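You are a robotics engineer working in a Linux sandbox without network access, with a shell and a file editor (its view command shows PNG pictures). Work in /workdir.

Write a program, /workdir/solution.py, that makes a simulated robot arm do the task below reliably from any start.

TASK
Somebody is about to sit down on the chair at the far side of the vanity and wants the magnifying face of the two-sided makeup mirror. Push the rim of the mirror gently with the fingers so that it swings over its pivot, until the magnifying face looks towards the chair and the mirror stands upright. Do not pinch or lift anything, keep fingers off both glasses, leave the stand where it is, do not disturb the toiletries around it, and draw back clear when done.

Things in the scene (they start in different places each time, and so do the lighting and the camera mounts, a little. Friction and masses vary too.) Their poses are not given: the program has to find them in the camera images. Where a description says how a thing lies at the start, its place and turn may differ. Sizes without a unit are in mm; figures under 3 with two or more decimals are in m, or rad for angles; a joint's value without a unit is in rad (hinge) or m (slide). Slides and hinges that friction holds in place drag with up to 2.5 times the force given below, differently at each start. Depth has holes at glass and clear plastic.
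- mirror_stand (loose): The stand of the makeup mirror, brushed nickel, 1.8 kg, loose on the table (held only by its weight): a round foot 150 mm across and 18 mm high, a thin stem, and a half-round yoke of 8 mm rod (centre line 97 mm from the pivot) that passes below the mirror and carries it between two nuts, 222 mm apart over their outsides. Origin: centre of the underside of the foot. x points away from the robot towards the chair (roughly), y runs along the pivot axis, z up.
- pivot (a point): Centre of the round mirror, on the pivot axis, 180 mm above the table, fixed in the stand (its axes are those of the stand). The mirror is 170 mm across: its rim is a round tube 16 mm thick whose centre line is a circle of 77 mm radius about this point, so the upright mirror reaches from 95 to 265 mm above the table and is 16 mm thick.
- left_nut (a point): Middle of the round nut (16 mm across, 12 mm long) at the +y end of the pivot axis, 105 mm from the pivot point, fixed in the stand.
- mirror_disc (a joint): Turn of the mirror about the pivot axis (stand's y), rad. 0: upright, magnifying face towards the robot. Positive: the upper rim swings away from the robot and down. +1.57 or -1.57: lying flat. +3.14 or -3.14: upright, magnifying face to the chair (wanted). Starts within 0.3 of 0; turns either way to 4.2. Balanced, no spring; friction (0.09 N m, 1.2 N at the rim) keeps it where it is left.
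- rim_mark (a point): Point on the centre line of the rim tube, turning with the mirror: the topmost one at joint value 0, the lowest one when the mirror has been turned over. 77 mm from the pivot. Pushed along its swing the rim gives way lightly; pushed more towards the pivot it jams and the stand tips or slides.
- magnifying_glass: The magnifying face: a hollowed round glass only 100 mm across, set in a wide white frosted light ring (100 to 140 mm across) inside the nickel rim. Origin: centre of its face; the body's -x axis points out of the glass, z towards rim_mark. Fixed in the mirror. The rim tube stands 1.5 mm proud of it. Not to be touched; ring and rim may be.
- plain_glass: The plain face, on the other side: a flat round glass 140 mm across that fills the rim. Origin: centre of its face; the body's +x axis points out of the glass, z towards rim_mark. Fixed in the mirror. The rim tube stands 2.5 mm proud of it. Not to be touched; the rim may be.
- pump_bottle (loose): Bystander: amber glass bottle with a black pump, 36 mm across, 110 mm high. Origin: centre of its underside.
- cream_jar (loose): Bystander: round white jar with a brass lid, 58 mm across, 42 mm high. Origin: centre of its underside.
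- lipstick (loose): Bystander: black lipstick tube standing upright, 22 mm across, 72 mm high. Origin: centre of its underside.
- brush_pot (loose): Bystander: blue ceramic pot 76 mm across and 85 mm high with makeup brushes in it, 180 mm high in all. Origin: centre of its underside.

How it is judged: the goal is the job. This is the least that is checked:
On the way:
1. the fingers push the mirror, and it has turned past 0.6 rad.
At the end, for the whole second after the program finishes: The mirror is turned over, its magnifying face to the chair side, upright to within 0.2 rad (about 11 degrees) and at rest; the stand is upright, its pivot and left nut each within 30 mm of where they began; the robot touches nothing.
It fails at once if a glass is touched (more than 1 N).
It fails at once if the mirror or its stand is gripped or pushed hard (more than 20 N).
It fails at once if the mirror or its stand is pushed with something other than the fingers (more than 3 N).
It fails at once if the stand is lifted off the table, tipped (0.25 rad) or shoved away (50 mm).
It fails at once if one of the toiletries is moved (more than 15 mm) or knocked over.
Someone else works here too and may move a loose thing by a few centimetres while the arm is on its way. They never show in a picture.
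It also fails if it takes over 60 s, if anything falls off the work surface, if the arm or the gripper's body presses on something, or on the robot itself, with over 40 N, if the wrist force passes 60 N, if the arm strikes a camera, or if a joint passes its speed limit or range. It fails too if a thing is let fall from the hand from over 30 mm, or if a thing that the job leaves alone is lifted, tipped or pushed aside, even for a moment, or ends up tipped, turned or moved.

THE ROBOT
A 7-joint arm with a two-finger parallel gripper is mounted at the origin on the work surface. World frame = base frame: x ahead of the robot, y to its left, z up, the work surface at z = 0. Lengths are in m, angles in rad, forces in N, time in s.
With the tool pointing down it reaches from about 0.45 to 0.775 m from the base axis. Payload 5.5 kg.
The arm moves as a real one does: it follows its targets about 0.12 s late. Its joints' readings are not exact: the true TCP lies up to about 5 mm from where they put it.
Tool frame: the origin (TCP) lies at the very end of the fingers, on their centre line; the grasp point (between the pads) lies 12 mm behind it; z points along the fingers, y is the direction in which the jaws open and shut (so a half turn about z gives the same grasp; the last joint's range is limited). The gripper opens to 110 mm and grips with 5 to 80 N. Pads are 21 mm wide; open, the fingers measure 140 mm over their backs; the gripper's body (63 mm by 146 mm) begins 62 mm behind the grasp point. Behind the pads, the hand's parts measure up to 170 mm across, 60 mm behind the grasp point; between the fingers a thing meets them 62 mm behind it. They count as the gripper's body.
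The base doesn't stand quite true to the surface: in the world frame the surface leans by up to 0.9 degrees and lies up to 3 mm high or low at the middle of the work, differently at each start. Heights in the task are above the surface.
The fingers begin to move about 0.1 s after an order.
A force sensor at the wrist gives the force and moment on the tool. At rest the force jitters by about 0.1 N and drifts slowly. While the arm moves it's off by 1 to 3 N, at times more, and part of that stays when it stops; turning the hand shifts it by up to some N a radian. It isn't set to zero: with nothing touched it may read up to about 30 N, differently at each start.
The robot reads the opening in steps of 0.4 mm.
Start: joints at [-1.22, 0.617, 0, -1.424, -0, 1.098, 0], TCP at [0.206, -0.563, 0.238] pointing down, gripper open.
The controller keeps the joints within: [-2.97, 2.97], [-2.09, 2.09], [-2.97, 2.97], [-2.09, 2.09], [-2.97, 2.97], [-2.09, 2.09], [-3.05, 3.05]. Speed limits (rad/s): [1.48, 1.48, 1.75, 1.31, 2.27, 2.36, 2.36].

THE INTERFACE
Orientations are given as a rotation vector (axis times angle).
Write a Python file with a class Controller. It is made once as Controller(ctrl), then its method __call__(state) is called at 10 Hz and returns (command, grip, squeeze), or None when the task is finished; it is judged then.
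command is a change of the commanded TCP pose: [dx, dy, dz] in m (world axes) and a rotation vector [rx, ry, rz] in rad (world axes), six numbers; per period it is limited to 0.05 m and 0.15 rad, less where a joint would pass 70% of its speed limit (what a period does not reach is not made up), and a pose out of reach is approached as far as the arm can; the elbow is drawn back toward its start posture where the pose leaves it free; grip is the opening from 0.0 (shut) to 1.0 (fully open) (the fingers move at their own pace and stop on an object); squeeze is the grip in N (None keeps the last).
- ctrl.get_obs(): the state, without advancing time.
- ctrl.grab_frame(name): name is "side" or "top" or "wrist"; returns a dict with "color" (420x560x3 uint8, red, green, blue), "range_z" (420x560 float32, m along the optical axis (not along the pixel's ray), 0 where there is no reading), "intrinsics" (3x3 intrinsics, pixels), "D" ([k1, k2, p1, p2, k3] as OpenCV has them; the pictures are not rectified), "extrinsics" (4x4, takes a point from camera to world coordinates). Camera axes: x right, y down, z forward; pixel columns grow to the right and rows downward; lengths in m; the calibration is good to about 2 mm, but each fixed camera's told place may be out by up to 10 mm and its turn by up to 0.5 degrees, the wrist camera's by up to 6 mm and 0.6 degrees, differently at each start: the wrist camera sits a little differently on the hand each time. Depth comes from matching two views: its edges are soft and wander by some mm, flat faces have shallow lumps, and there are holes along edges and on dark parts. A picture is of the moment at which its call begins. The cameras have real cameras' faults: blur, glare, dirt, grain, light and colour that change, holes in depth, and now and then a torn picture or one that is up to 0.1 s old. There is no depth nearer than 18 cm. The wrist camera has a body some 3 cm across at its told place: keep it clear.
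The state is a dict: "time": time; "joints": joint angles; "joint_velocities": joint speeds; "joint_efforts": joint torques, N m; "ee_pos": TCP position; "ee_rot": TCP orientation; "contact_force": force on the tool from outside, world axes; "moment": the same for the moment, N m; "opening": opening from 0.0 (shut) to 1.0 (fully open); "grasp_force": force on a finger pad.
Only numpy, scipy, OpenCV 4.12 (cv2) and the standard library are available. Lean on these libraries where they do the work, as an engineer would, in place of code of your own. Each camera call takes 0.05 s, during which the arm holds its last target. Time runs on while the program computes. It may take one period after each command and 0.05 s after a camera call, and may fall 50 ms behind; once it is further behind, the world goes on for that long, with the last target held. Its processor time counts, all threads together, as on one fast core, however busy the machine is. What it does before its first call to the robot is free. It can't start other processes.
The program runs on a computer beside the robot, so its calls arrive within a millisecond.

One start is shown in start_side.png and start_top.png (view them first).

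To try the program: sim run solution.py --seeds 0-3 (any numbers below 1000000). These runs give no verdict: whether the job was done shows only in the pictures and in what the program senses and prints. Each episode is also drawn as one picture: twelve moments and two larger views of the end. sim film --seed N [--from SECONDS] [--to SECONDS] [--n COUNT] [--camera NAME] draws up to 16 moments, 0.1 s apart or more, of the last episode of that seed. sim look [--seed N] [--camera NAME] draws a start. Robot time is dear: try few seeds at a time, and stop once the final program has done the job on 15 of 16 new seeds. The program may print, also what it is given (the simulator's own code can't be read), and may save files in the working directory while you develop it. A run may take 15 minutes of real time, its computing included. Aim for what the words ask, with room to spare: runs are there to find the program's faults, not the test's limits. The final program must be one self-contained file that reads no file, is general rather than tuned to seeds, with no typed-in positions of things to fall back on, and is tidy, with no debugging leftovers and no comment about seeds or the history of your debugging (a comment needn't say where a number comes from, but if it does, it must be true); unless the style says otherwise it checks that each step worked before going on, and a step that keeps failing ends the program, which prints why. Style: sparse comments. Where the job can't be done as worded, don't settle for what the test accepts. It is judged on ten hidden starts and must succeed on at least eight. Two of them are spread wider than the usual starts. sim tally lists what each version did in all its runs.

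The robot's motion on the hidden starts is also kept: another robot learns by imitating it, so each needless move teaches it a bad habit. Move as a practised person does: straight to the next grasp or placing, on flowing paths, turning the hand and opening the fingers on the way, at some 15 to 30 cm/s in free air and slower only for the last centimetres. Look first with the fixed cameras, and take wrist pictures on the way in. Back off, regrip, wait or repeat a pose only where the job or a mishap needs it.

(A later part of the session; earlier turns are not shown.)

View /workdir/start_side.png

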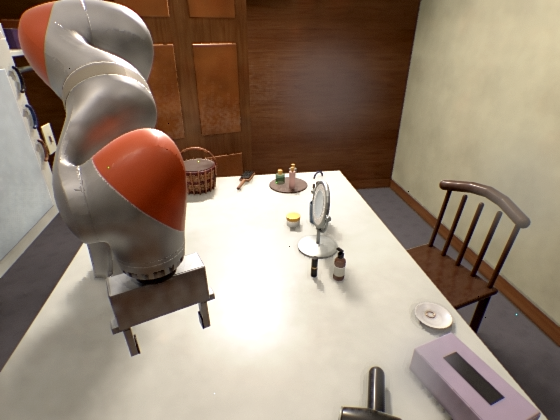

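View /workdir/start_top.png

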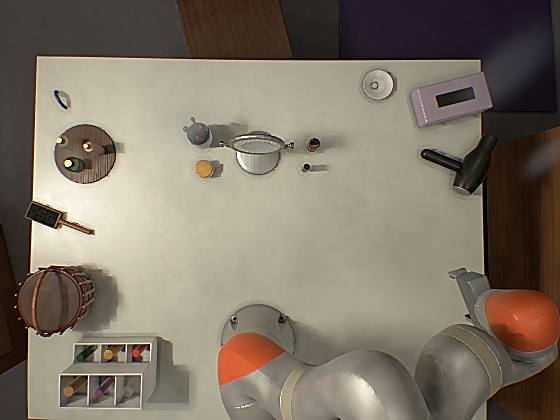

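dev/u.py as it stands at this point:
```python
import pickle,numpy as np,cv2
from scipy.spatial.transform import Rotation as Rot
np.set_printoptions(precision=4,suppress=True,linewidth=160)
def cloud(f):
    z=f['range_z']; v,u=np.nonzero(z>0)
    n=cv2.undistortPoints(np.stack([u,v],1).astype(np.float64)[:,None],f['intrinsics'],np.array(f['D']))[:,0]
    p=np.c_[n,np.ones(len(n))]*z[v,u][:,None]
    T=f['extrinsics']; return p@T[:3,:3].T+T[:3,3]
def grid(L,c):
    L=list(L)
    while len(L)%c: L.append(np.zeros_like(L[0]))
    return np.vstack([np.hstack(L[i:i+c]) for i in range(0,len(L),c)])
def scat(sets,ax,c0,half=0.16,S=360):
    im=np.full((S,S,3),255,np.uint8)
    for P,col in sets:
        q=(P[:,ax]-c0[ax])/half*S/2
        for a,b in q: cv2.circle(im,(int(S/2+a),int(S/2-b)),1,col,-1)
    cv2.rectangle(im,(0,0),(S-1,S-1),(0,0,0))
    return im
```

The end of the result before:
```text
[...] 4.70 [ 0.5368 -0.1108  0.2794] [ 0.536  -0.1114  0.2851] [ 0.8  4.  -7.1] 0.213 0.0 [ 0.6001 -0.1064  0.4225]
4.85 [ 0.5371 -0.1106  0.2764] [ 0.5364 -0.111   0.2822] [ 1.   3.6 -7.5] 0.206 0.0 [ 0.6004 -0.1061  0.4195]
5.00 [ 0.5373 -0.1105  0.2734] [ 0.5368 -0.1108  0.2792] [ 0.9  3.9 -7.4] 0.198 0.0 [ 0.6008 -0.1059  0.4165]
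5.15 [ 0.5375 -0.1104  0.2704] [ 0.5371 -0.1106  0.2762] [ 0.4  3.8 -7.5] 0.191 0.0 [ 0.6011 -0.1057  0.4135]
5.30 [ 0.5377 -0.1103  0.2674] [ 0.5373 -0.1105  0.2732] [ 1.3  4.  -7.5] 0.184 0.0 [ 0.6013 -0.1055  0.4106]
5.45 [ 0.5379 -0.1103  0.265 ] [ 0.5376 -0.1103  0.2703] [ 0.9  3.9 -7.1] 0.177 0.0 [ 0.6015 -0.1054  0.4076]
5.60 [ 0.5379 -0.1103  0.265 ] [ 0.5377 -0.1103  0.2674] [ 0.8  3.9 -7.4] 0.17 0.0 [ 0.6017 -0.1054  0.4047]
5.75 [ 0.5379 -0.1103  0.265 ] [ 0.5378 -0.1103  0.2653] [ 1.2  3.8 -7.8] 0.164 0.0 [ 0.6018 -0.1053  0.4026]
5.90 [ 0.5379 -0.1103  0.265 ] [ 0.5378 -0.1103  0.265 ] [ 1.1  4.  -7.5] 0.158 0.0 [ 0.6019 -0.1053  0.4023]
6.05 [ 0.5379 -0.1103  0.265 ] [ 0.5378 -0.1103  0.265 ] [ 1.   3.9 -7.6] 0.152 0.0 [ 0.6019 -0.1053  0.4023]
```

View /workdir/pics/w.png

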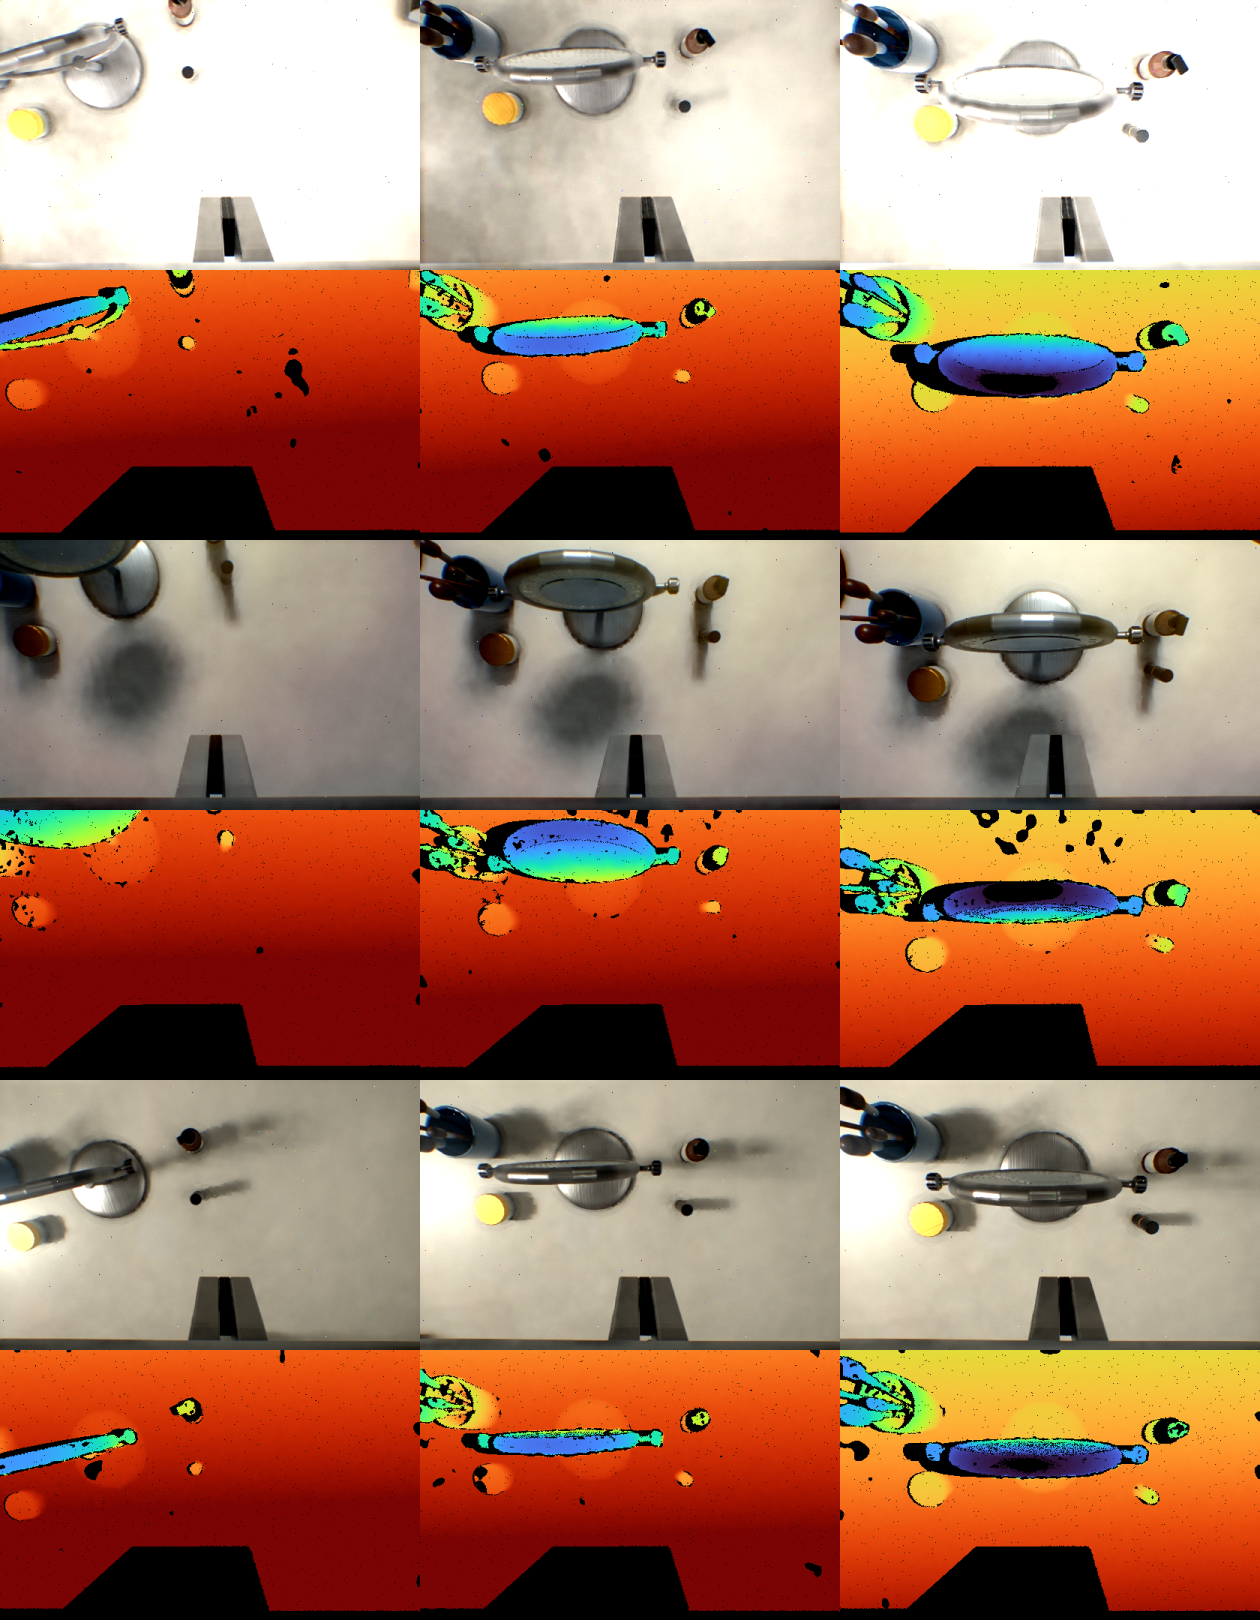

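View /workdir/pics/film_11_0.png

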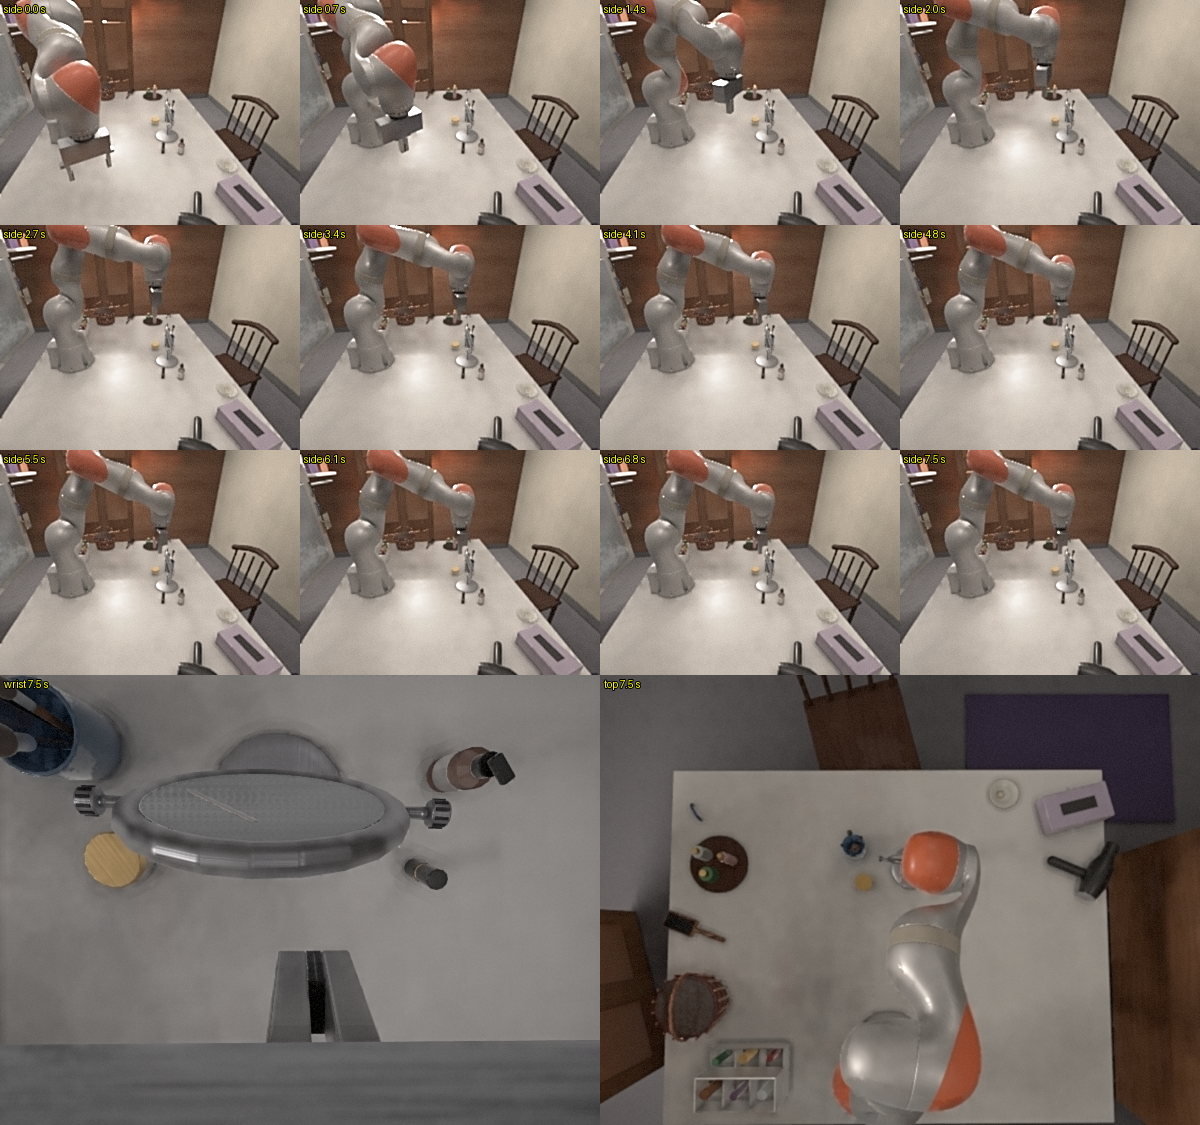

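```bash
cd /workdir; cat > dev/fit.py <<'E'
from u import *
from scipy.optimize import least_squares
import time
def sdf(P,q):
    x,y,z,yaw,th=q[:5]
    c,s=np.cos(yaw),np.sin(yaw); d=P-[x,y,z]
    X=c*d[:,0]+s*d[:,1];Y=-s*d[:,0]+c*d[:,1];Z=d[:,2]
    n=X*np.cos(th)-Z*np.sin(th);u=X*np.sin(th)+Z*np.cos(th); r=np.hypot(u,Y)
    rim=np.hypot(r-.077,n)-.008
    face=np.hypot(np.maximum(r-.07,0),n)-.006
    nut=np.hypot(np.hypot(X,Z),np.maximum(abs(abs(Y)-.105)-.0,0))-.009
    yoke=np.hypot(np.hypot(np.hypot(Y,np.minimum(Z,0))-.097,np.maximum(Z,0)),X)-.004
    return np.minimum.reduce([rim,face,nut,yoke])
def cl(f,er):
    z=f['range_z'].copy()
    if er:
        k=np.ones((2*er+1,)*2,np.uint8); zz=cv2.medianBlur(z,3); z[cv2.dilate(zz,k)-cv2.erode(zz,k)>.03]=0
    m=np.zeros_like(z);m[::2,::2]=1
    return cloud(dict(f,range_z=z*m))
if __name__=='__main__':
  for n in ('0.598','0.681','0.513'):
    d=pickle.load(open(f'data/a_{n}.pkl','rb')); print(n,d['c'],d['yaw'])
    for l in [l for l in d['log'] if l['f']][2:26:2]:
        out=[]
        for er in (0,2):
            P=cl(l['f'],er); q=np.r_[d['c'],d['yaw'],0]
            T=P[(P[:,2]<.012)&(np.linalg.norm(P[:,:2]-q[:2],axis=1)<.25)]
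            pl=np.linalg.lstsq(np.c_[T[:,:2]-q[:2],np.ones(len(T))],T[:,2],rcond=None)[0]
            P=P[(np.linalg.norm(P-q[:3],axis=1)<.125)&(P[:,2]>.07)]
            if len(P)<30: continue
            for fs in (.008,.002): q=least_squares(lambda q:sdf(P,q),q,loss='cauchy',f_scale=fs,x_scale=[1,1,1,12,12]).x
            r=sdf(P,q)
            out.append('%s n%4d med %.1f in %.2f'%((q*[1e3,1e3,1e3,57.3,57.3]).round(1),len(P),np.median(r)*1e3,(abs(r)<.004).mean()))
        print('z%.3f'%l['st']['ee_pos'][2],*out,(pl*[57,57,1e3]).round(1))
E
python3 dev/fit.py
```

```bash
cd /workdir; cat > dev/v4.py <<'E'
from u import *
L=[]
for i in range(8):
    d=pickle.load(open(f'data/s{i}.pkl','rb'));f=d['wrist'];st=d['st']
    R=Rot.from_rotvec(st['ee_rot']).as_matrix();T=np.linalg.inv(f['extrinsics'])
    im=cv2.resize(f['color'][...,::-1],None,fx=3,fy=3,interpolation=cv2.INTER_CUBIC)
    im=np.uint8(255*(im/255.)**.6)
    for s in(-1,1):
        for p in ([-.0105,s*.055,0],[-.0105,s*.07,0],[.0105,s*.055,0],[.0105,s*.055,-.024],[-.0105,s*.07,-.03]):
            w=st['ee_pos']+R@p;c=T[:3,:3]@w+T[:3,3]
            uv=cv2.projectPoints(c[None],np.zeros(3),np.zeros(3),f['intrinsics'],np.array(f['D']))[0].ravel()
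            cv2.circle(im,tuple(int(v) for v in (uv+.5)*3),3,(0,0,255),-1)
    L.append(np.hstack([im[690:1080,270:600],im[690:1080,1200:1530]]))
cv2.imwrite('pics/w.png',grid(L,2))
E
python3 dev/v4.py
```

View /workdir/pics/w.png

```text
0.598 [ 0.5976 -0.0798  0.18  ] 0.009354769100626248
z0.372 [596.1 -82.  183.8   1.  -11.1] n1212 med 0.1 in 0.85 [601.9 -82.2 185.   -1.2 -16.5] n 699 med -0.1 in 0.96 [-0.   1.   5.3]
z0.377 [601.2 -82.8 183.8  -1.3 -15.7] n1470 med 0.1 in 0.94 [601.3 -82.9 183.7  -1.3 -16. ] n 985 med 0.0 in 0.97 [-0.1  1.   4.7]
z0.374 [607.7 -83.8 185.5  -3.8 -21.3] n1595 med -0.1 in 0.87 [601.3 -83.6 183.3  -1.8 -16. ] n 906 med -0.0 in 1.00 [-0.1  0.9  4.2]
z0.363 [601.1 -84.2 182.7  -1.9 -15.7] n2174 med 0.0 in 0.98 [607.6 -83.5 185.3  -0.6 -22.1] n1702 med -0.6 in 0.85 [-0.2  1.   3.9]
z0.348 [606.7 -83.7 185.   -0.2 -21.9] n2636 med -0.8 in 0.82 [601.1 -84.4 182.6  -1.5 -15.8] n2227 med -0.0 in 1.00 [-0.2  0.9  3.6]
z0.332 [601.1 -84.6 182.5  -1.8 -15.8] n3172 med -0.0 in 0.99 [609.8 -85.1 196.   -1.9 -16.3] n2739 med 0.0 in 0.91 [-0.2  0.9  3.5]
z0.317 [601.2 -84.5 182.4  -1.7 -15.9] n3676 med -0.0 in 0.99 [609.9 -85.8 195.8  -1.9 -16.3] n3230 med 0.0 in 0.93 [-0.2  0.9  3.4]
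z0.305 [609.7 -85.5 196.3  -1.9 -16.3] n3585 med 0.1 in 0.87 [609.5 -85.3 197.2  -1.9 -16.3] n2997 med 0.0 in 0.94 [-0.2  0.9  3.4]
z0.296 [609.6 -87.3 196.3  -1.8 -16.4] n3315 med 0.1 in 0.92 [609.2 -85.1 198.   -1.8 -16.3] n2801 med 0.1 in 0.96 [-0.2  0.9  3.4]
z0.288 [601.2 -84.7 182.3  -1.7 -16.1] n3228 med 0.0 in 0.99 [604.9 -84.3 184.4  -1.2 -23.5] n2741 med -1.4 in 0.83 [-0.2  0.9  3.4]
z0.282 [601.  -85.  182.5  -1.7 -16.1] n3141 med -0.0 in 0.99 [604.5 -85.1 183.9  -1.3 -23.7] n2637 med -1.4 in 0.82 [-0.2  0.9  3.4]
z0.276 [608.  -84.9 188.   -1.5  -7.7] n3035 med -1.5 in 0.75 [600.9 -85.8 182.9  -1.8 -16.2] n2550 med -0.0 in 1.00 [-0.2  0.9  3.3]
0.681 [0.681  0.1732 0.18  ] 0.40809737848343086
z0.377 [677.7 168.  171.9  26.2  11.5] n1325 med 0.0 in 0.99 [677.7 168.8 171.9  26.2  12. ] n1138 med -0.0 in 1.00 [ 0.6  0.9 -3.2]
z0.376 [675.8 166.2 173.3  25.7   9.8] n2036 med 0.1 in 0.99 [675.7 166.6 173.6  25.7   9.8] n1179 med 0.0 in 1.00 [-0.1  0.6 -5.5]
z0.370 [668.1 162.6 175.   25.5  16.5] n3401 med -1.3 in 0.80 [668.6 167.6 185.3  26.3  16.6] n2866 med -1.4 in 0.79 [-0.3  0.6 -5.8]
z0.359 [674.8 163.8 173.6  25.5   9. ] n3442 med 0.0 in 0.99 [667.7 162.3 175.8  23.9  16.1] n2872 med -1.0 in 0.83 [-0.8  0.2 -7.2]
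z0.345 [674.5 163.8 173.8  25.5   9.1] n3033 med -0.0 in 0.99 [674.7 163.7 173.9  25.5   9. ] n2559 med -0.0 in 1.00 [-1.  -0.  -7.7]
z0.331 [674.3 163.5 173.9  25.3   9.1] n2816 med 0.0 in 0.99 [667.4 159.7 175.8  27.1  15.9] n2281 med -0.4 in 0.89 [-1.  -0.  -7.6]
z0.317 [674.2 163.3 174.1  25.2   9. ] n2615 med 0.0 in 0.99 [666.9 159.9 175.9  25.7  15.6] n1770 med -0.2 in 0.89 [-1.1 -0.  -7.5]
z0.306 [671.5 172.1 183.   25.8   8.7] n1983 med -0.2 in 0.90 [665.6 169.2 184.7  25.9  16.4] n1037 med -0.3 in 0.92 [-1.  -0.  -7.1]
z0.296 [666.9 168.2 184.8  25.7  16.6] n1468 med -0.6 in 0.84 [666.9 168.3 184.9  25.6  16.5] n 659 med -0.2 in 0.94 [-1.  -0.  -6.9]
z0.289 [667.4 167.8 185.4  25.6  16.8] n1191 med -0.4 in 0.80 [667.3 167.  185.3  25.9  16.3] n 396 med -0.1 in 0.94 [-1.  -0.  -6.9]
z0.283 [672.9 169.3 184.4  25.5   9. ] n1075 med -0.0 in 0.92 [672.6 169.9 185.7  25.4   8.2] n 382 med -0.2 in 0.99 [-1.  -0.1 -6.8]
z0.277 [668.5 161.4 176.2  25.1  17.7] n 999 med -0.5 in 0.81 [672.7 169.6 186.5  25.4   8.1] n 280 med -0.0 in 0.99 [-1.  -0.  -6.6]
0.513 [0.5126 0.0666 0.18  ] -0.14833087544400897
z0.375 [501.2  55.9 177.5  -8.1  -4. ] n 764 med 0.0 in 0.97 [497.5  56.6 177.5  -6.   -2.1] n 484 med -0.0 in 1.00 [-0.   0.4 -0.6]
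z0.377 [495.9  37.6 187.4  -7.6  -2.3] n 993 med -2.1 in 0.74 [512.7  58.5 190.9 -13.9 -18.2] n 691 med -0.2 in 0.86 [ 0.   0.4 -0.4]
z0.372 [500.4  51.  191.   -9.7  -5.4] n1062 med -2.1 in 0.76 [509.   60.9 189.4 -10.9 -15.5] n 659 med -0.2 in 0.84 [ 0.   0.4 -0.3]
z0.362 [508.4  54.3 179.1 -11.2 -10.9] n1302 med -0.1 in 0.90 [506.7  60.6 189.8 -11.1 -14.3] n 765 med -0.1 in 0.83 [ 0.   0.4 -0.1]
z0.347 [511.2  52.8 190.4  -9.9  -6.7] n1487 med 0.3 in 0.76 [509.7  54.4 191.3  -9.7  -6.3] n 741 med -0.2 in 0.84 [ 0.   0.4 -0.1]
z0.332 [511.1  52.1 190.4  -9.7  -6.5] n1804 med 0.2 in 0.76 [510.   53.3 190.9  -9.7  -6. ] n1049 med -0.0 in 0.82 [ 0.   0.4 -0. ]
z0.318 [511.4  53.4 190.5  -9.5  -6.5] n2119 med 0.2 in 0.77 [510.6  52.3 190.8 -10.   -6.5] n1264 med 0.0 in 0.80 [ 0.   0.4 -0. ]
z0.306 [511.5  53.5 190.3  -9.5  -6.3] n2057 med 0.3 in 0.75 [499.5  56.3 194.1  -9.9  -3.9] n 978 med -2.0 in 0.81 [ 0.   0.3 -0.1]
z0.296 [511.6  52.9 190.6  -9.6  -5.9] n1528 med 0.1 in 0.79 [501.7  63.3 187.8  -9.5  -4.9] n 561 med -0.5 in 0.95 [ 0.   0.3 -0.1]
z0.289 [511.7  53.3 189.9  -9.5  -5.7] n1390 med 0.1 in 0.84 [511.5  53.1 191.2  -9.8  -5.6] n 482 med 0.1 in 0.84 [ 0.   0.3 -0.2]
z0.283 [511.9  54.2 189.3  -9.6  -5.6] n1353 med 0.1 in 0.84 [511.9  54.5 189.6  -9.6  -5.9] n 408 med 0.0 in 0.80 [ 0.   0.3 -0.1]
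z0.277 [512.4  54.7 186.2  -9.4  -5.8] n1319 med 0.1 in 0.87 [512.1  54.6 188.9  -9.2  -6.4] n 420 med -0.0 in 0.87 [ 0.   0.3 -0.2]
```

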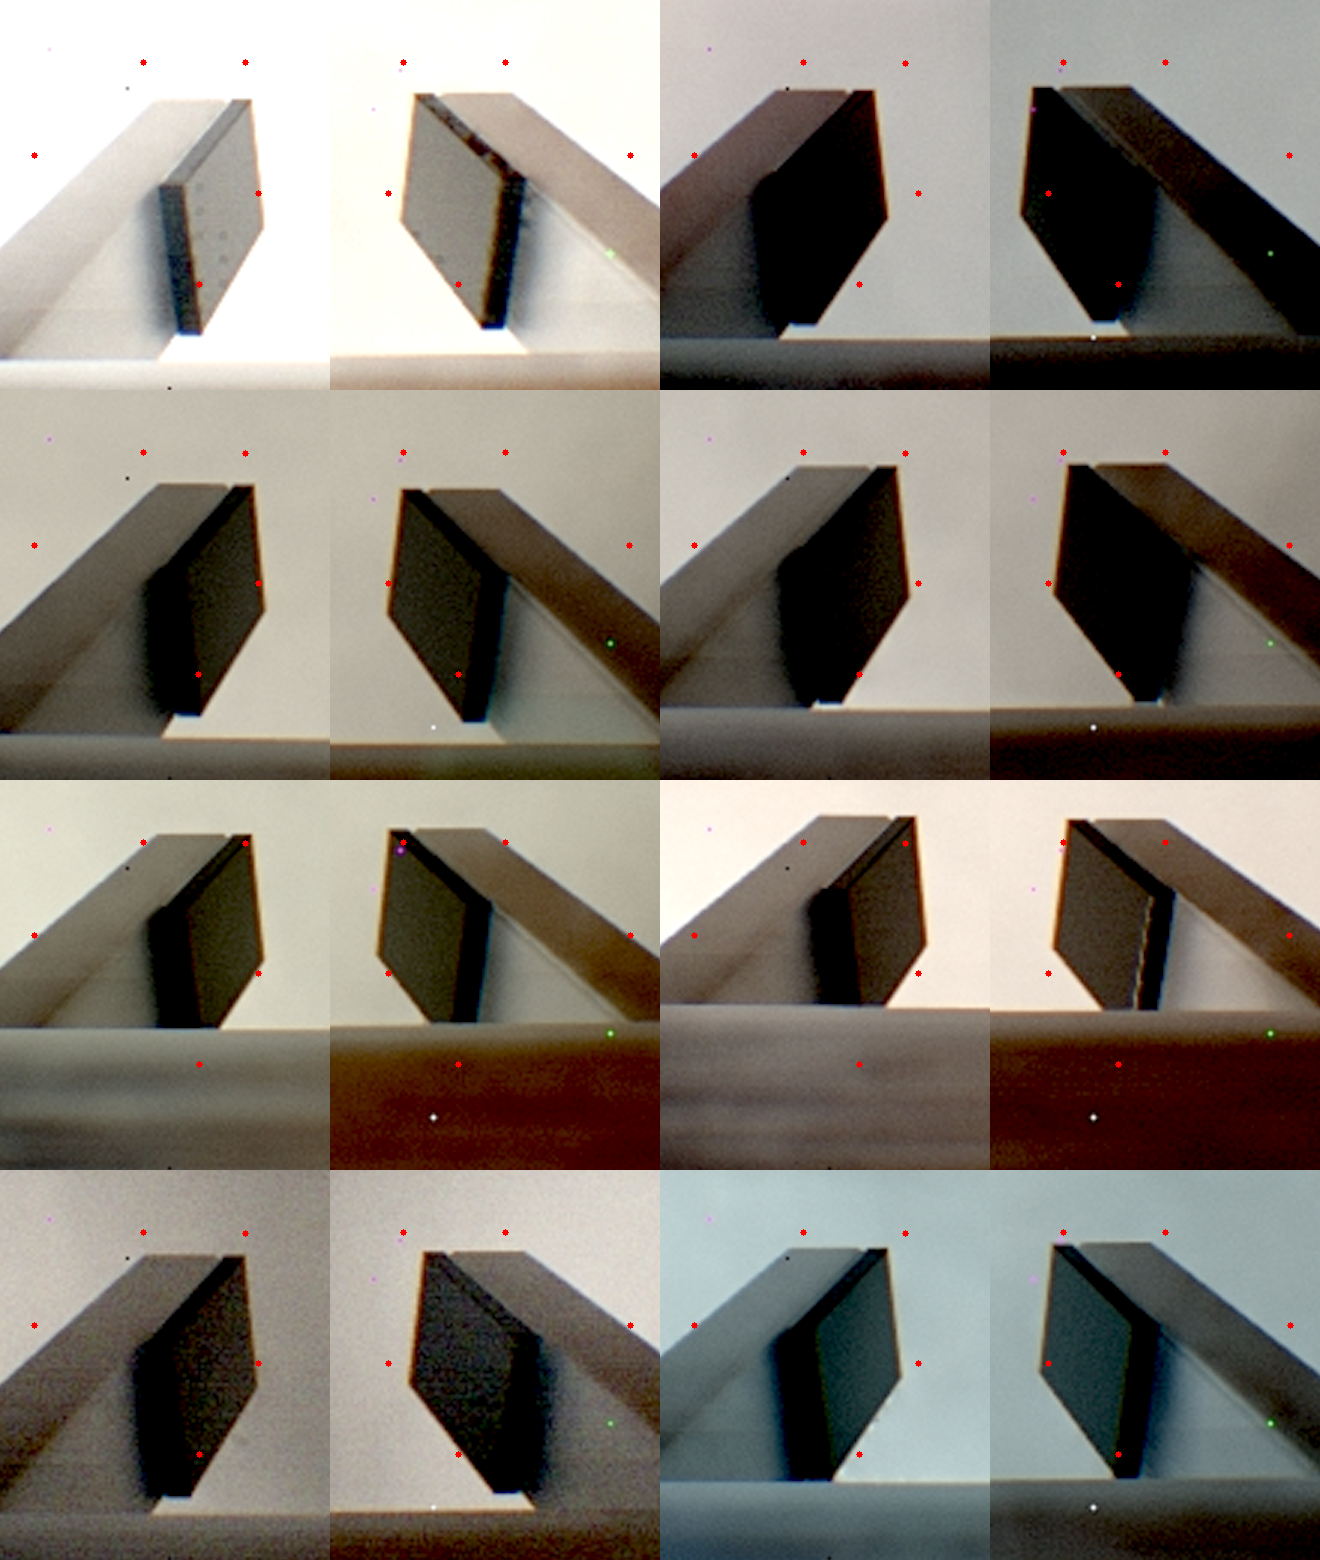

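```bash
cd /workdir; cat > solution.py <<'E'
"""Turn the makeup mirror over with two pushes of the shut fingers.

The first push swings the upper rim away from the robot and down. That brings the opposite
rim up on the robot's side, and the second push carries it to the top.
Hand poses are rows of (x, y, z, yaw, tilt); a positive tilt points the fingers away from the robot.
"""
from dataclasses import dataclass, replace

import cv2
import numpy as np
from scipy import ndimage
from scipy.interpolate import BSpline
from scipy.optimize import least_squares, minimize
from scipy.spatial.transform import Rotation

PIVOT_HEIGHT = 0.180
RIM_RADIUS = 0.077
TUBE_RADIUS = 0.008
FACE_OFFSET = 0.006
GLASS_RADIUS = 0.070
YOKE_RADIUS = 0.097
NUT_OFFSET = 0.105

SHOULDER = np.array([0.0, 0.0, 0.36])
UPPER_ARM, FOREARM, WRIST_TO_TIP = 0.42, 0.40, 0.284
WRIST_RANGE = (0.435, 0.775)
PAD_HALF_WIDTH = 0.0105
PAD_LENGTH = 0.024
FULL_OPENING = 0.110

PERIOD = 0.1
FREE_SPEED = 0.28
SWING_SPEED = 0.08
SET_SPEED = 0.05
CREEP_SPEED = 0.015
ACCELERATION = 0.7
TURN_RATE = 0.9
ELBOW_RATE = 0.7

# Off the middle, the fingers' end crosses the rim at a slant and so finds it over a wide band.
SWING_SIDE = -0.030
SWING_RADIUS = 0.068
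# Leaning the fingertips back keeps the hand's body and the plain glass apart from the push.
LEAN = np.radians(-10)
MAX_FINGER_TO_FACE = np.radians(140)
SWUNG_ENOUGH = np.radians(118)
UPRIGHT_TOLERANCE = 0.09
JAM_FORCE = 8.0
SAFE_HEIGHT = 0.100
MAX_PUSHES = 6
MAX_WAIT = 20


class Failure(Exception):
    pass


@dataclass(frozen=True)
class Mirror:
    pivot: np.ndarray
    yaw: float
    angle: float

    @classmethod
    def from_vector(cls, v):
        return cls(np.array(v[:3]), v[3], v[4])

    def vector(self):
        return np.r_[self.pivot, self.yaw, self.angle]

    def axes(self):
        c, s = np.cos(self.yaw), np.sin(self.yaw)
        return np.array([[c, s, 0], [-s, c, 0], [0, 0, 1]])

    def to_stand(self, points):
        return (points - self.pivot) @ self.axes().T

    def to_world(self, points):
        return points @ self.axes() + self.pivot

    def surface_distance(self, points, eye):
        """Signed distance of points from the parts that can be seen from eye."""
        x, y, z = self.to_stand(points).T
        c, s = np.cos(self.angle), np.sin(self.angle)
        depth, radius = x * c - z * s, np.hypot(x * s + z * c, y)
        side = np.sign(self.to_stand(eye) @ [c, 0, -s])
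        rim = np.hypot(radius - RIM_RADIUS, depth) - TUBE_RADIUS
        face = np.where(radius < GLASS_RADIUS, side * depth - FACE_OFFSET, np.inf)
        nut = np.hypot(np.hypot(x, z), np.maximum(np.abs(np.abs(y) - NUT_OFFSET) - 0.003, 0)) - 0.008
        bow = np.hypot(np.hypot(y, np.minimum(z, 0)) - YOKE_RADIUS, np.maximum(z, 0))
        parts = np.array([rim, face, nut, np.hypot(bow, x) - 0.004])
        return np.take_along_axis(parts, np.abs(parts).argmin(0)[None], 0)[0]


def point_cloud(frame, stride):
    depth = frame["range_z"][::stride, ::stride]
    rows, cols = np.nonzero(depth > 0)
    if not len(rows):
        return np.empty((0, 3))
    pixels = stride * np.c_[cols, rows].astype(float)
    rays = cv2.undistortPoints(pixels[:, None], frame["intrinsics"], np.asarray(frame["D"]))[:, 0]
    points = np.c_[rays, np.ones(len(rays))] * depth[rows, cols, None]
    return points @ frame["extrinsics"][:3, :3].T + frame["extrinsics"][:3, 3]


def thin(points, count):
    return points[np.linspace(0, len(points) - 1, min(count, len(points))).astype(int)]


def table_height(points, xy):
    near = np.linalg.norm(points[:, :2] - xy, axis=1) < 0.25
    flat = thin(points[near & (np.abs(points[:, 2]) < 0.035)], 1500)
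    if len(flat) < 100:
        return None
    design = np.c_[flat[:, :2] - xy, np.ones(len(flat))]
    plane = np.array([0, 0, np.median(flat[:, 2])])
    for band in (0.008, 0.005, 0.003):
        keep = np.abs(design @ plane - flat[:, 2]) < band
        plane = np.linalg.lstsq(design[keep], flat[keep, 2], rcond=None)[0]
    return plane[2]


def fit_mirror(points, eye, guess, scales):
    """Fit the stand's place and the mirror's angle, keeping the pivot's height."""
    def mirror(v):
        return Mirror(np.array([v[0], v[1], guess.pivot[2]]), v[2], v[3])

    v = np.r_[guess.pivot[:2], guess.yaw, guess.angle]
    for scale in scales:
        v = least_squares(lambda v: mirror(v).surface_distance(points, eye), v, loss="cauchy",
                          f_scale=scale, x_scale=[1, 1, 12, 12], max_nfev=12, ftol=1e-4).x
    return mirror(v)


def find_from_above(frame):
    """Rough pose of the nearly upright mirror: the only hoop of its height in front of the robot."""
    points = point_cloud(frame, 1)
    ahead = points[(points[:, 0] > 0.25) & (np.hypot(points[:, 0], points[:, 1]) < 0.95)
                   & (np.abs(points[:, 1]) < points[:, 0])]
    high = ahead[(ahead[:, 2] > PIVOT_HEIGHT + 0.02) & (ahead[:, 2] < PIVOT_HEIGHT + 0.11)]
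    if len(high) < 30:
        return None
    cells = ((high[:, :2] - high[:, :2].min(0)) / 0.01).astype(int)
    grid = np.zeros(cells.max(0) + 1, bool)
    grid[tuple(cells.T)] = True
    labels = ndimage.label(ndimage.binary_dilation(grid))[0][tuple(cells.T)]
    hoop = high[labels == np.bincount(labels).argmax()]
    middle = hoop[:, :2].mean(0)
    along = np.linalg.svd(hoop[:, :2] - middle, full_matrices=False)[2][0]
    along *= np.sign(along[1])
    table = table_height(ahead, middle)
    if len(hoop) < 30 or table is None or not 0.07 < np.ptp(hoop[:, :2] @ along) < 0.28:
        return None
    guess = Mirror(np.r_[middle, table + PIVOT_HEIGHT], np.arctan2(-along[0], along[1]), 0.0)
    near = ahead[(np.linalg.norm(ahead - guess.pivot, axis=1) < 0.12) & (ahead[:, 2] > guess.pivot[2] - 0.03)]
    found = fit_mirror(near, frame["extrinsics"][:3, 3], guess, (0.01, 0.005))
    return replace(found, angle=np.clip(found.angle, -0.3, 0.3))


def find_from_wrist(frame, guess):
    """Exact pose of the mirror near guess, or None if the picture does not settle it."""
    points, eye = point_cloud(frame, 3), frame["extrinsics"][:3, 3]
    table = table_height(points, guess.pivot[:2])
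    if table is None:
        return None
    guess = replace(guess, pivot=np.r_[guess.pivot[:2], table + PIVOT_HEIGHT])
    points = points[(np.linalg.norm(points - guess.pivot, axis=1) < 0.15) & (points[:, 2] > table + 0.09)]
    if len(points) < 150:
        return None
    points = thin(points, 500)
    for turn, scales in ((0, (0.005, 0.002)), (0, (0.03, 0.01, 0.002)), (-0.6, (0.02, 0.006, 0.002))):
        found = fit_mirror(points, eye, replace(guess, angle=guess.angle + turn), scales)
        local = found.to_stand(points)
        own = np.linalg.norm(local, axis=1) < YOKE_RADIUS
        fits = np.abs(found.surface_distance(points, eye)) < 0.003
        if fits.sum() > 100 and fits[own].mean() > 0.85 and np.ptp(local[fits, 1]) > 0.15:
            return found
    return None


def wrist_camera_offset(frame, state):
    """True minus told place of the wrist camera in the tool frame, from the open pads' outlines."""
    tool = Rotation.from_rotvec(state["ee_rot"]).as_matrix()
    turn = tool.T @ frame["extrinsics"][:3, :3]
    place = tool.T @ (frame["extrinsics"][:3, 3] - state["ee_pos"])
    w, outside, inside = PAD_HALF_WIDTH, [], []
    for side in (-1, 1):
        gap = side * state["opening"] * FULL_OPENING / 2
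        edges = (([-w, gap + side * 0.001, 0], [-w, gap + side * 0.012, 0], [-1, 0, 0]),
                 ([-w + 0.002, gap, 0], [w - 0.002, gap, 0], [0, -side, 0]),
                 ([w, gap, -0.002], [w, gap, -PAD_LENGTH / 2], [0, -side, 0]))
        for start, end, outward in edges:
            line = np.linspace(start, end, 10)
            outside.append(line + 0.0006 * np.array(outward))
            inside.append(line - 0.0006 * np.array(outward))
    probes = np.vstack(outside + inside)
    grey = cv2.GaussianBlur(cv2.medianBlur(frame["color"], 3).mean(2), (0, 0), 1.2)

    def contrast(offsets):
        seen = ((probes - place - np.reshape(offsets, (-1, 1, 3))) @ turn).reshape(-1, 3)
        flat = seen[:, :2] / seen[:, 2:]
        r2 = (flat ** 2).sum(1, keepdims=True)
        k1, k2, _, _, k3 = frame["D"]
        bent = flat * (1 + r2 * (k1 + r2 * (k2 + r2 * k3)))
        cols, rows = frame["intrinsics"][:2, :2] @ bent.T + frame["intrinsics"][:2, 2:]
        values = ndimage.map_coordinates(grey, [rows, cols], order=1).reshape(-1, 2, len(probes) // 2)
        return (values[:, 0] - values[:, 1]) / (values.sum(1) + 60)

    steps = np.linspace(-0.008, 0.008, 13)
    grid = np.stack(np.meshgrid(steps, steps, steps[::2]), -1).reshape(-1, 3)
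    start = grid[contrast(grid).mean(1).argmax()]
    best = minimize(lambda v: -contrast(v).mean(), start, method="Nelder-Mead",
                    options={"initial_simplex": start + 0.001 * np.eye(4, 3), "xatol": 5e-5}).x
    return best if (contrast(best) > 0.02).mean() > 0.7 else None
E
cat > dev/t1.py <<'E'
import sys;sys.path.insert(0,'.')
from u import *
import solution as S,time
for i in range(8):
    d=pickle.load(open(f'data/s{i}.pkl','rb'))
    t=time.process_time();o=S.wrist_camera_offset(d['wrist'],d['st']);t1=time.process_time();m=S.find_from_above(d['top'])
    print(i,o*1e3,(m.vector()*[1e3,1e3,1e3,57.3,57.3]).round(1),round(t1-t,3),round(time.process_time()-t1,3))
for n in ('0.598','0.681','0.513'):
    d=pickle.load(open(f'data/a_{n}.pkl','rb')); g=S.find_from_above(d['top']);print(n)
    for l in [l for l in d['log'] if l['f']][1:28:2]:
        out=[]
        for dv in ([0,0,0,0,0],[.04,0,0,.1,0],[-.035,.035,0,0,.2],[0,-.05,0,-.2,-.2]):
            t=time.process_time();m=S.find_from_wrist(l['f'],S.Mirror.from_vector(g.vector()+dv))
            out.append('%-32s %3d'%(None if m is None else (m.vector()*[1e3,1e3,1e3,57.3,57.3]).round(1),1e3*(time.process_time()-t)))
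        print('z%.3f'%l['st']['ee_pos'][2],*out)
E
OMP_NUM_THREADS=1 OPENBLAS_NUM_THREADS=1 python3 dev/t1.py
```

```text
0 [-3.7105  1.4405  3.0342] [612.5 -82.1 181.3  -0.6 -17.2] 0.052 0.099
1 [-2.8918 -4.4128  2.5568] [676.3 168.1 172.2  24.7   8.3] 0.051 0.092
2 [-4.9334  0.4088  0.8406] [519.4  63.1 185.9 -10.1  -2.3] 0.052 0.088
3 [-0.269  -0.2655  4.2605] [627.7 -50.7 189.3   5.7 -17.2] 0.048 0.077
4 [ 0.6472 -0.331  -2.8034] [589.9  -6.  180.3 -20.1   9.6] 0.038 0.063
5 [ 3.5678  0.9397 -0.6899] [630.2 148.  175.3 -14.9   3.1] 0.045 0.075
6 [-0.8444  1.3642  5.8101] [623.5 -33.9 178.3 -19.9   5.5] 0.042 0.072
7 [-0.7118 -1.9543  3.1183] [457.6  78.7 181.7 -13.2 -12.1] 0.037 0.076
0.598
z0.367 [602.4 -82.3 185.5  -1.9 -16.6]   21 [602.3 -82.3 185.5  -1.9 -16.6]   24 [602.3 -82.2 186.   -2.  -16.5]   29 None                              78
z0.375 [602.  -82.1 184.8  -1.6 -16.5]   21 [602.  -82.1 184.8  -1.6 -16.5]   21 [602.5 -81.8 185.5  -1.9 -17. ]   18 [601.5 -82.7 184.   -1.4 -15.9]   57
z0.376 [602.2 -82.9 184.3  -1.7 -16.7]   21 [602.1 -83.  184.2  -1.7 -16.6]   25 [603.1 -82.6 184.9  -1.7 -17.6]   26 [601.7 -83.3 183.4  -1.8 -16. ]   25
z0.369 [601.3 -82.8 183.8  -1.6 -16.3]   20 [601.3 -82.8 183.8  -1.6 -16.3]   22 [601.1 -82.3 184.5  -1.6 -16.4]   29 [601.5 -83.3 183.   -1.7 -16.1]   26
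z0.356 [600.8 -84.  183.6  -1.8 -16. ]   19 [600.9 -84.1 183.4  -1.8 -15.9]   14 [600.6 -83.7 184.3  -1.8 -16.1]   15 [601.  -84.2 182.7  -1.8 -15.7]   28
z0.340 [600.9 -84.2 183.4  -1.8 -15.9]   23 [601.  -84.2 183.2  -1.8 -15.9]   30 [600.8 -83.8 184.1  -1.8 -16. ]   33 [601.1 -84.2 182.6  -1.8 -15.8]   27
z0.324 [601.  -84.2 183.3  -1.8 -16. ]   28 [601.  -84.3 183.1  -1.8 -16. ]   20 [600.8 -84.4 184.   -1.9 -16.1]   29 [601.2 -84.6 182.4  -1.8 -15.8]   20
z0.311 [601.  -84.4 183.2  -1.8 -16.1]   24 [601.  -84.4 183.1  -1.7 -16.1]   27 [600.8 -84.2 183.9  -1.8 -16.2]   23 [601.2 -84.8 182.4  -1.8 -15.9]   24
z0.300 [601.  -84.7 183.2  -1.8 -16.1]   19 [601.  -84.7 183.1  -1.8 -16.1]   19 [600.8 -84.4 183.9  -1.8 -16.2]   24 [601.2 -84.7 182.4  -1.8 -16.1]   27
z0.292 [601.  -84.2 183.1  -1.7 -16.1]   26 [601.  -84.3 183.   -1.7 -16.1]   24 [600.8 -83.6 183.9  -1.8 -16.1]   27 [601.2 -84.6 182.4  -1.8 -16.1]   38
z0.285 [601.  -84.9 183.1  -1.8 -16.2]   22 [601.  -84.9 183.   -1.8 -16.2]   26 [600.8 -84.4 183.8  -1.8 -16.2]   29 [601.2 -84.8 182.3  -1.8 -16.2]   29
z0.279 [601.  -85.5 183.1  -1.8 -16.1]   16 [601.  -85.5 183.   -1.8 -16.1]   20 [600.8 -84.8 183.9  -1.8 -16.1]   25 [601.2 -85.2 182.3  -1.8 -16.1]   37
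z0.273 [600.9 -85.2 183.1  -1.7 -16.3]   30 [600.9 -85.3 183.   -1.7 -16.3]   19 [600.7 -85.1 183.8  -1.7 -16.2]   41 [601.1 -85.6 182.3  -1.7 -16.2]   35
z0.267 [601.  -85.7 183.2  -1.7 -16. ]   13 [601.  -85.6 183.   -1.7 -16.1]   22 [600.7 -85.6 183.8  -1.7 -16. ]   36 [601.1 -87.6 182.3  -1.6 -16. ]   40
0.681
z0.376 None                              56 None                              87 None                             100 None                              84
z0.377 [676.9 166.  171.6  25.9  10.4]   23 [677.1 165.4 171.   26.   10.5]   23 [673.5 173.6 172.3  26.3  10.6]   30 [677.2 165.5 171.5  26.   10.5]   33
z0.374 [674.9 165.6 171.5  25.4   9.2]   22 [674.7 165.6 170.8  25.4   9.2]   20 [668.7 179.2 172.1  25.8   9.2]   37 [674.9 165.6 171.4  25.4   9.2]   21
z0.364 [674.6 164.  171.4  25.5   9. ]   18 [674.5 163.8 170.8  25.5   9. ]   21 [674.6 164.2 171.9  25.5   9. ]   28 [674.4 164.3 171.5  25.5   9. ]   22
z0.352 [674.6 163.4 171.6  25.4   8.6]   18 [674.9 162.6 170.9  25.3   8.6]   20 [674.8 163.4 172.2  25.5   8.7]   26 [674.8 163.1 171.6  25.3   8.6]   25
z0.338 [674.5 162.8 171.8  25.2   9. ]   20 [674.7 162.2 171.1  25.2   9. ]   28 [674.5 163.1 172.4  25.3   9. ]   32 [674.5 162.8 171.8  25.3   9. ]   29
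z0.324 [674.4 162.6 172.   25.1   8.7]   25 [674.4 162.4 171.3  25.1   8.7]   26 [674.3 163.1 172.6  25.1   8.8]   28 [674.3 162.9 172.   25.1   8.7]   29
z0.311 [674.2 163.1 172.   25.3   8.7]   25 [674.3 162.7 171.4  25.4   8.6]   29 [674.3 163.1 172.6  25.3   8.7]   28 [674.2 163.1 172.1  25.4   8.7]   28
z0.301 [673.9 162.9 172.2  25.3   8.9]   27 [674.  162.6 171.5  25.2   8.9]   17 [674.  163.2 172.8  25.3   9. ]   85 [673.9 162.9 172.2  25.3   9. ]   29
z0.293 [673.8 162.7 172.3  25.2   9.1]   23 [674.  162.2 171.6  25.2   9.2]   20 None                              64 [673.9 162.5 172.3  25.2   9.1]   20
z0.286 [673.9 162.6 172.3  25.2   9. ]   16 [673.9 162.3 171.7  25.2   9.1]   23 None                             113 [673.9 162.6 172.4  25.2   9.1]   26
z0.280 [673.9 162.8 172.4  25.2   9.2]   19 [674.  162.5 171.8  25.1   9.2]   23 None                              89 [674.  162.7 172.5  25.2   9.2]   27
z0.274 [673.9 163.  172.5  25.3   9.4]   23 [673.8 162.8 171.8  25.3   9.4]   23 None                             104 [673.9 162.9 172.6  25.3   9.4]   27
z0.268 [674.2 162.4 172.5  25.2   9.6]   23 [674.2 162.1 171.9  25.3   9.6]   22 None                             108 [674.3 162.2 172.6  25.2   9.6]   29
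0.513
z0.372 [502.3  56.8 178.9  -8.4  -4.8]   29 [502.3  56.8 178.8  -8.4  -4.8]   19 [502.4  56.9 179.1  -8.5  -4.8]   24 [502.3  56.6 178.5  -8.4  -4.8]   76
z0.377 [501.6  57.  179.1  -8.7  -4.2]   24 [501.5  56.9 179.1  -8.7  -4.1]   23 [501.8  57.1 179.4  -8.8  -4.4]   89 [501.3  56.8 178.8  -8.6  -4. ]   27
z0.376 [506.1  55.5 179.3 -10.1  -8.3]   34 [505.9  55.5 179.3 -10.1  -8.2]   29 [507.9  55.1 179.6 -10.9  -9.6]   34 [500.1  56.7 178.9  -7.8  -3.6]   25
z0.368 [502.3  56.2 179.5  -9.   -6. ]   21 [502.3  56.2 179.5  -9.   -6.1]   21 [502.3  56.4 179.7  -8.9  -6.3]   24 [502.2  56.  179.2  -9.1  -5.9]   19
z0.355 [501.5  55.8 179.6  -9.5  -5.3]   20 [501.4  55.8 179.6  -9.5  -5.4]   25 [501.5  56.  179.8  -9.5  -5.4]   27 [501.5  55.6 179.3  -9.5  -5.4]   26
z0.340 [501.2  55.7 179.6  -9.   -5.3]   19 [501.2  55.8 179.6  -9.   -5.3]   35 [501.2  56.  179.8  -9.   -5.4]   21 [501.2  55.5 179.3  -9.1  -5.2]   32
z0.325 [501.2  56.  179.6  -9.3  -5.4]   26 [501.1  56.  179.6  -9.3  -5.3]   23 [501.1  55.9 179.7  -9.4  -5.4]   25 [501.2  55.9 179.3  -9.2  -5.3]   28
z0.311 [500.9  55.6 179.6  -9.3  -5.2]   25 [501.   55.7 179.6  -9.4  -5.1]   23 [500.9  55.5 179.8  -9.4  -5.2]   24 [500.9  55.2 179.3  -9.4  -5.1]   24
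z0.301 [501.   55.8 179.6  -9.3  -5.2]   23 [501.   55.7 179.6  -9.4  -5.3]   21 [500.9  55.7 179.8  -9.4  -5.3]   23 [501.   55.7 179.3  -9.3  -5.2]   22
z0.292 [500.9  55.8 179.5  -9.5  -5.3]   22 [500.9  55.8 179.6  -9.5  -5.3]   21 [500.8  56.  179.8  -9.5  -5.3]   23 [500.9  55.7 179.2  -9.5  -5.2]   23
z0.286 [500.9  55.7 179.6  -9.4  -5.4]   21 [500.9  55.7 179.6  -9.4  -5.4]   25 [500.9  55.8 179.8  -9.4  -5.4]   28 [500.9  55.8 179.3  -9.4  -5.4]   51
z0.280 [500.7  55.7 179.5  -9.4  -5.3]   24 [500.8  55.9 179.6  -9.4  -5.3]   21 [500.8  56.1 179.7  -9.4  -5.3]   27 [500.8  55.5 179.2  -9.4  -5.3]   53
z0.274 [500.9  55.9 179.5  -9.5  -5.3]   21 [500.9  56.1 179.5  -9.5  -5.3]   25 [500.8  55.9 179.7  -9.5  -5.4]   54 [500.9  55.8 179.2  -9.5  -5.3]   28
z0.268 [500.9  56.2 179.5  -9.5  -5.3]   21 [500.9  56.2 179.5  -9.5  -5.4]   25 [500.8  56.1 179.6  -9.5  -5.3]   65 [500.8  55.8 179.2  -9.5  -5.4]   33
```

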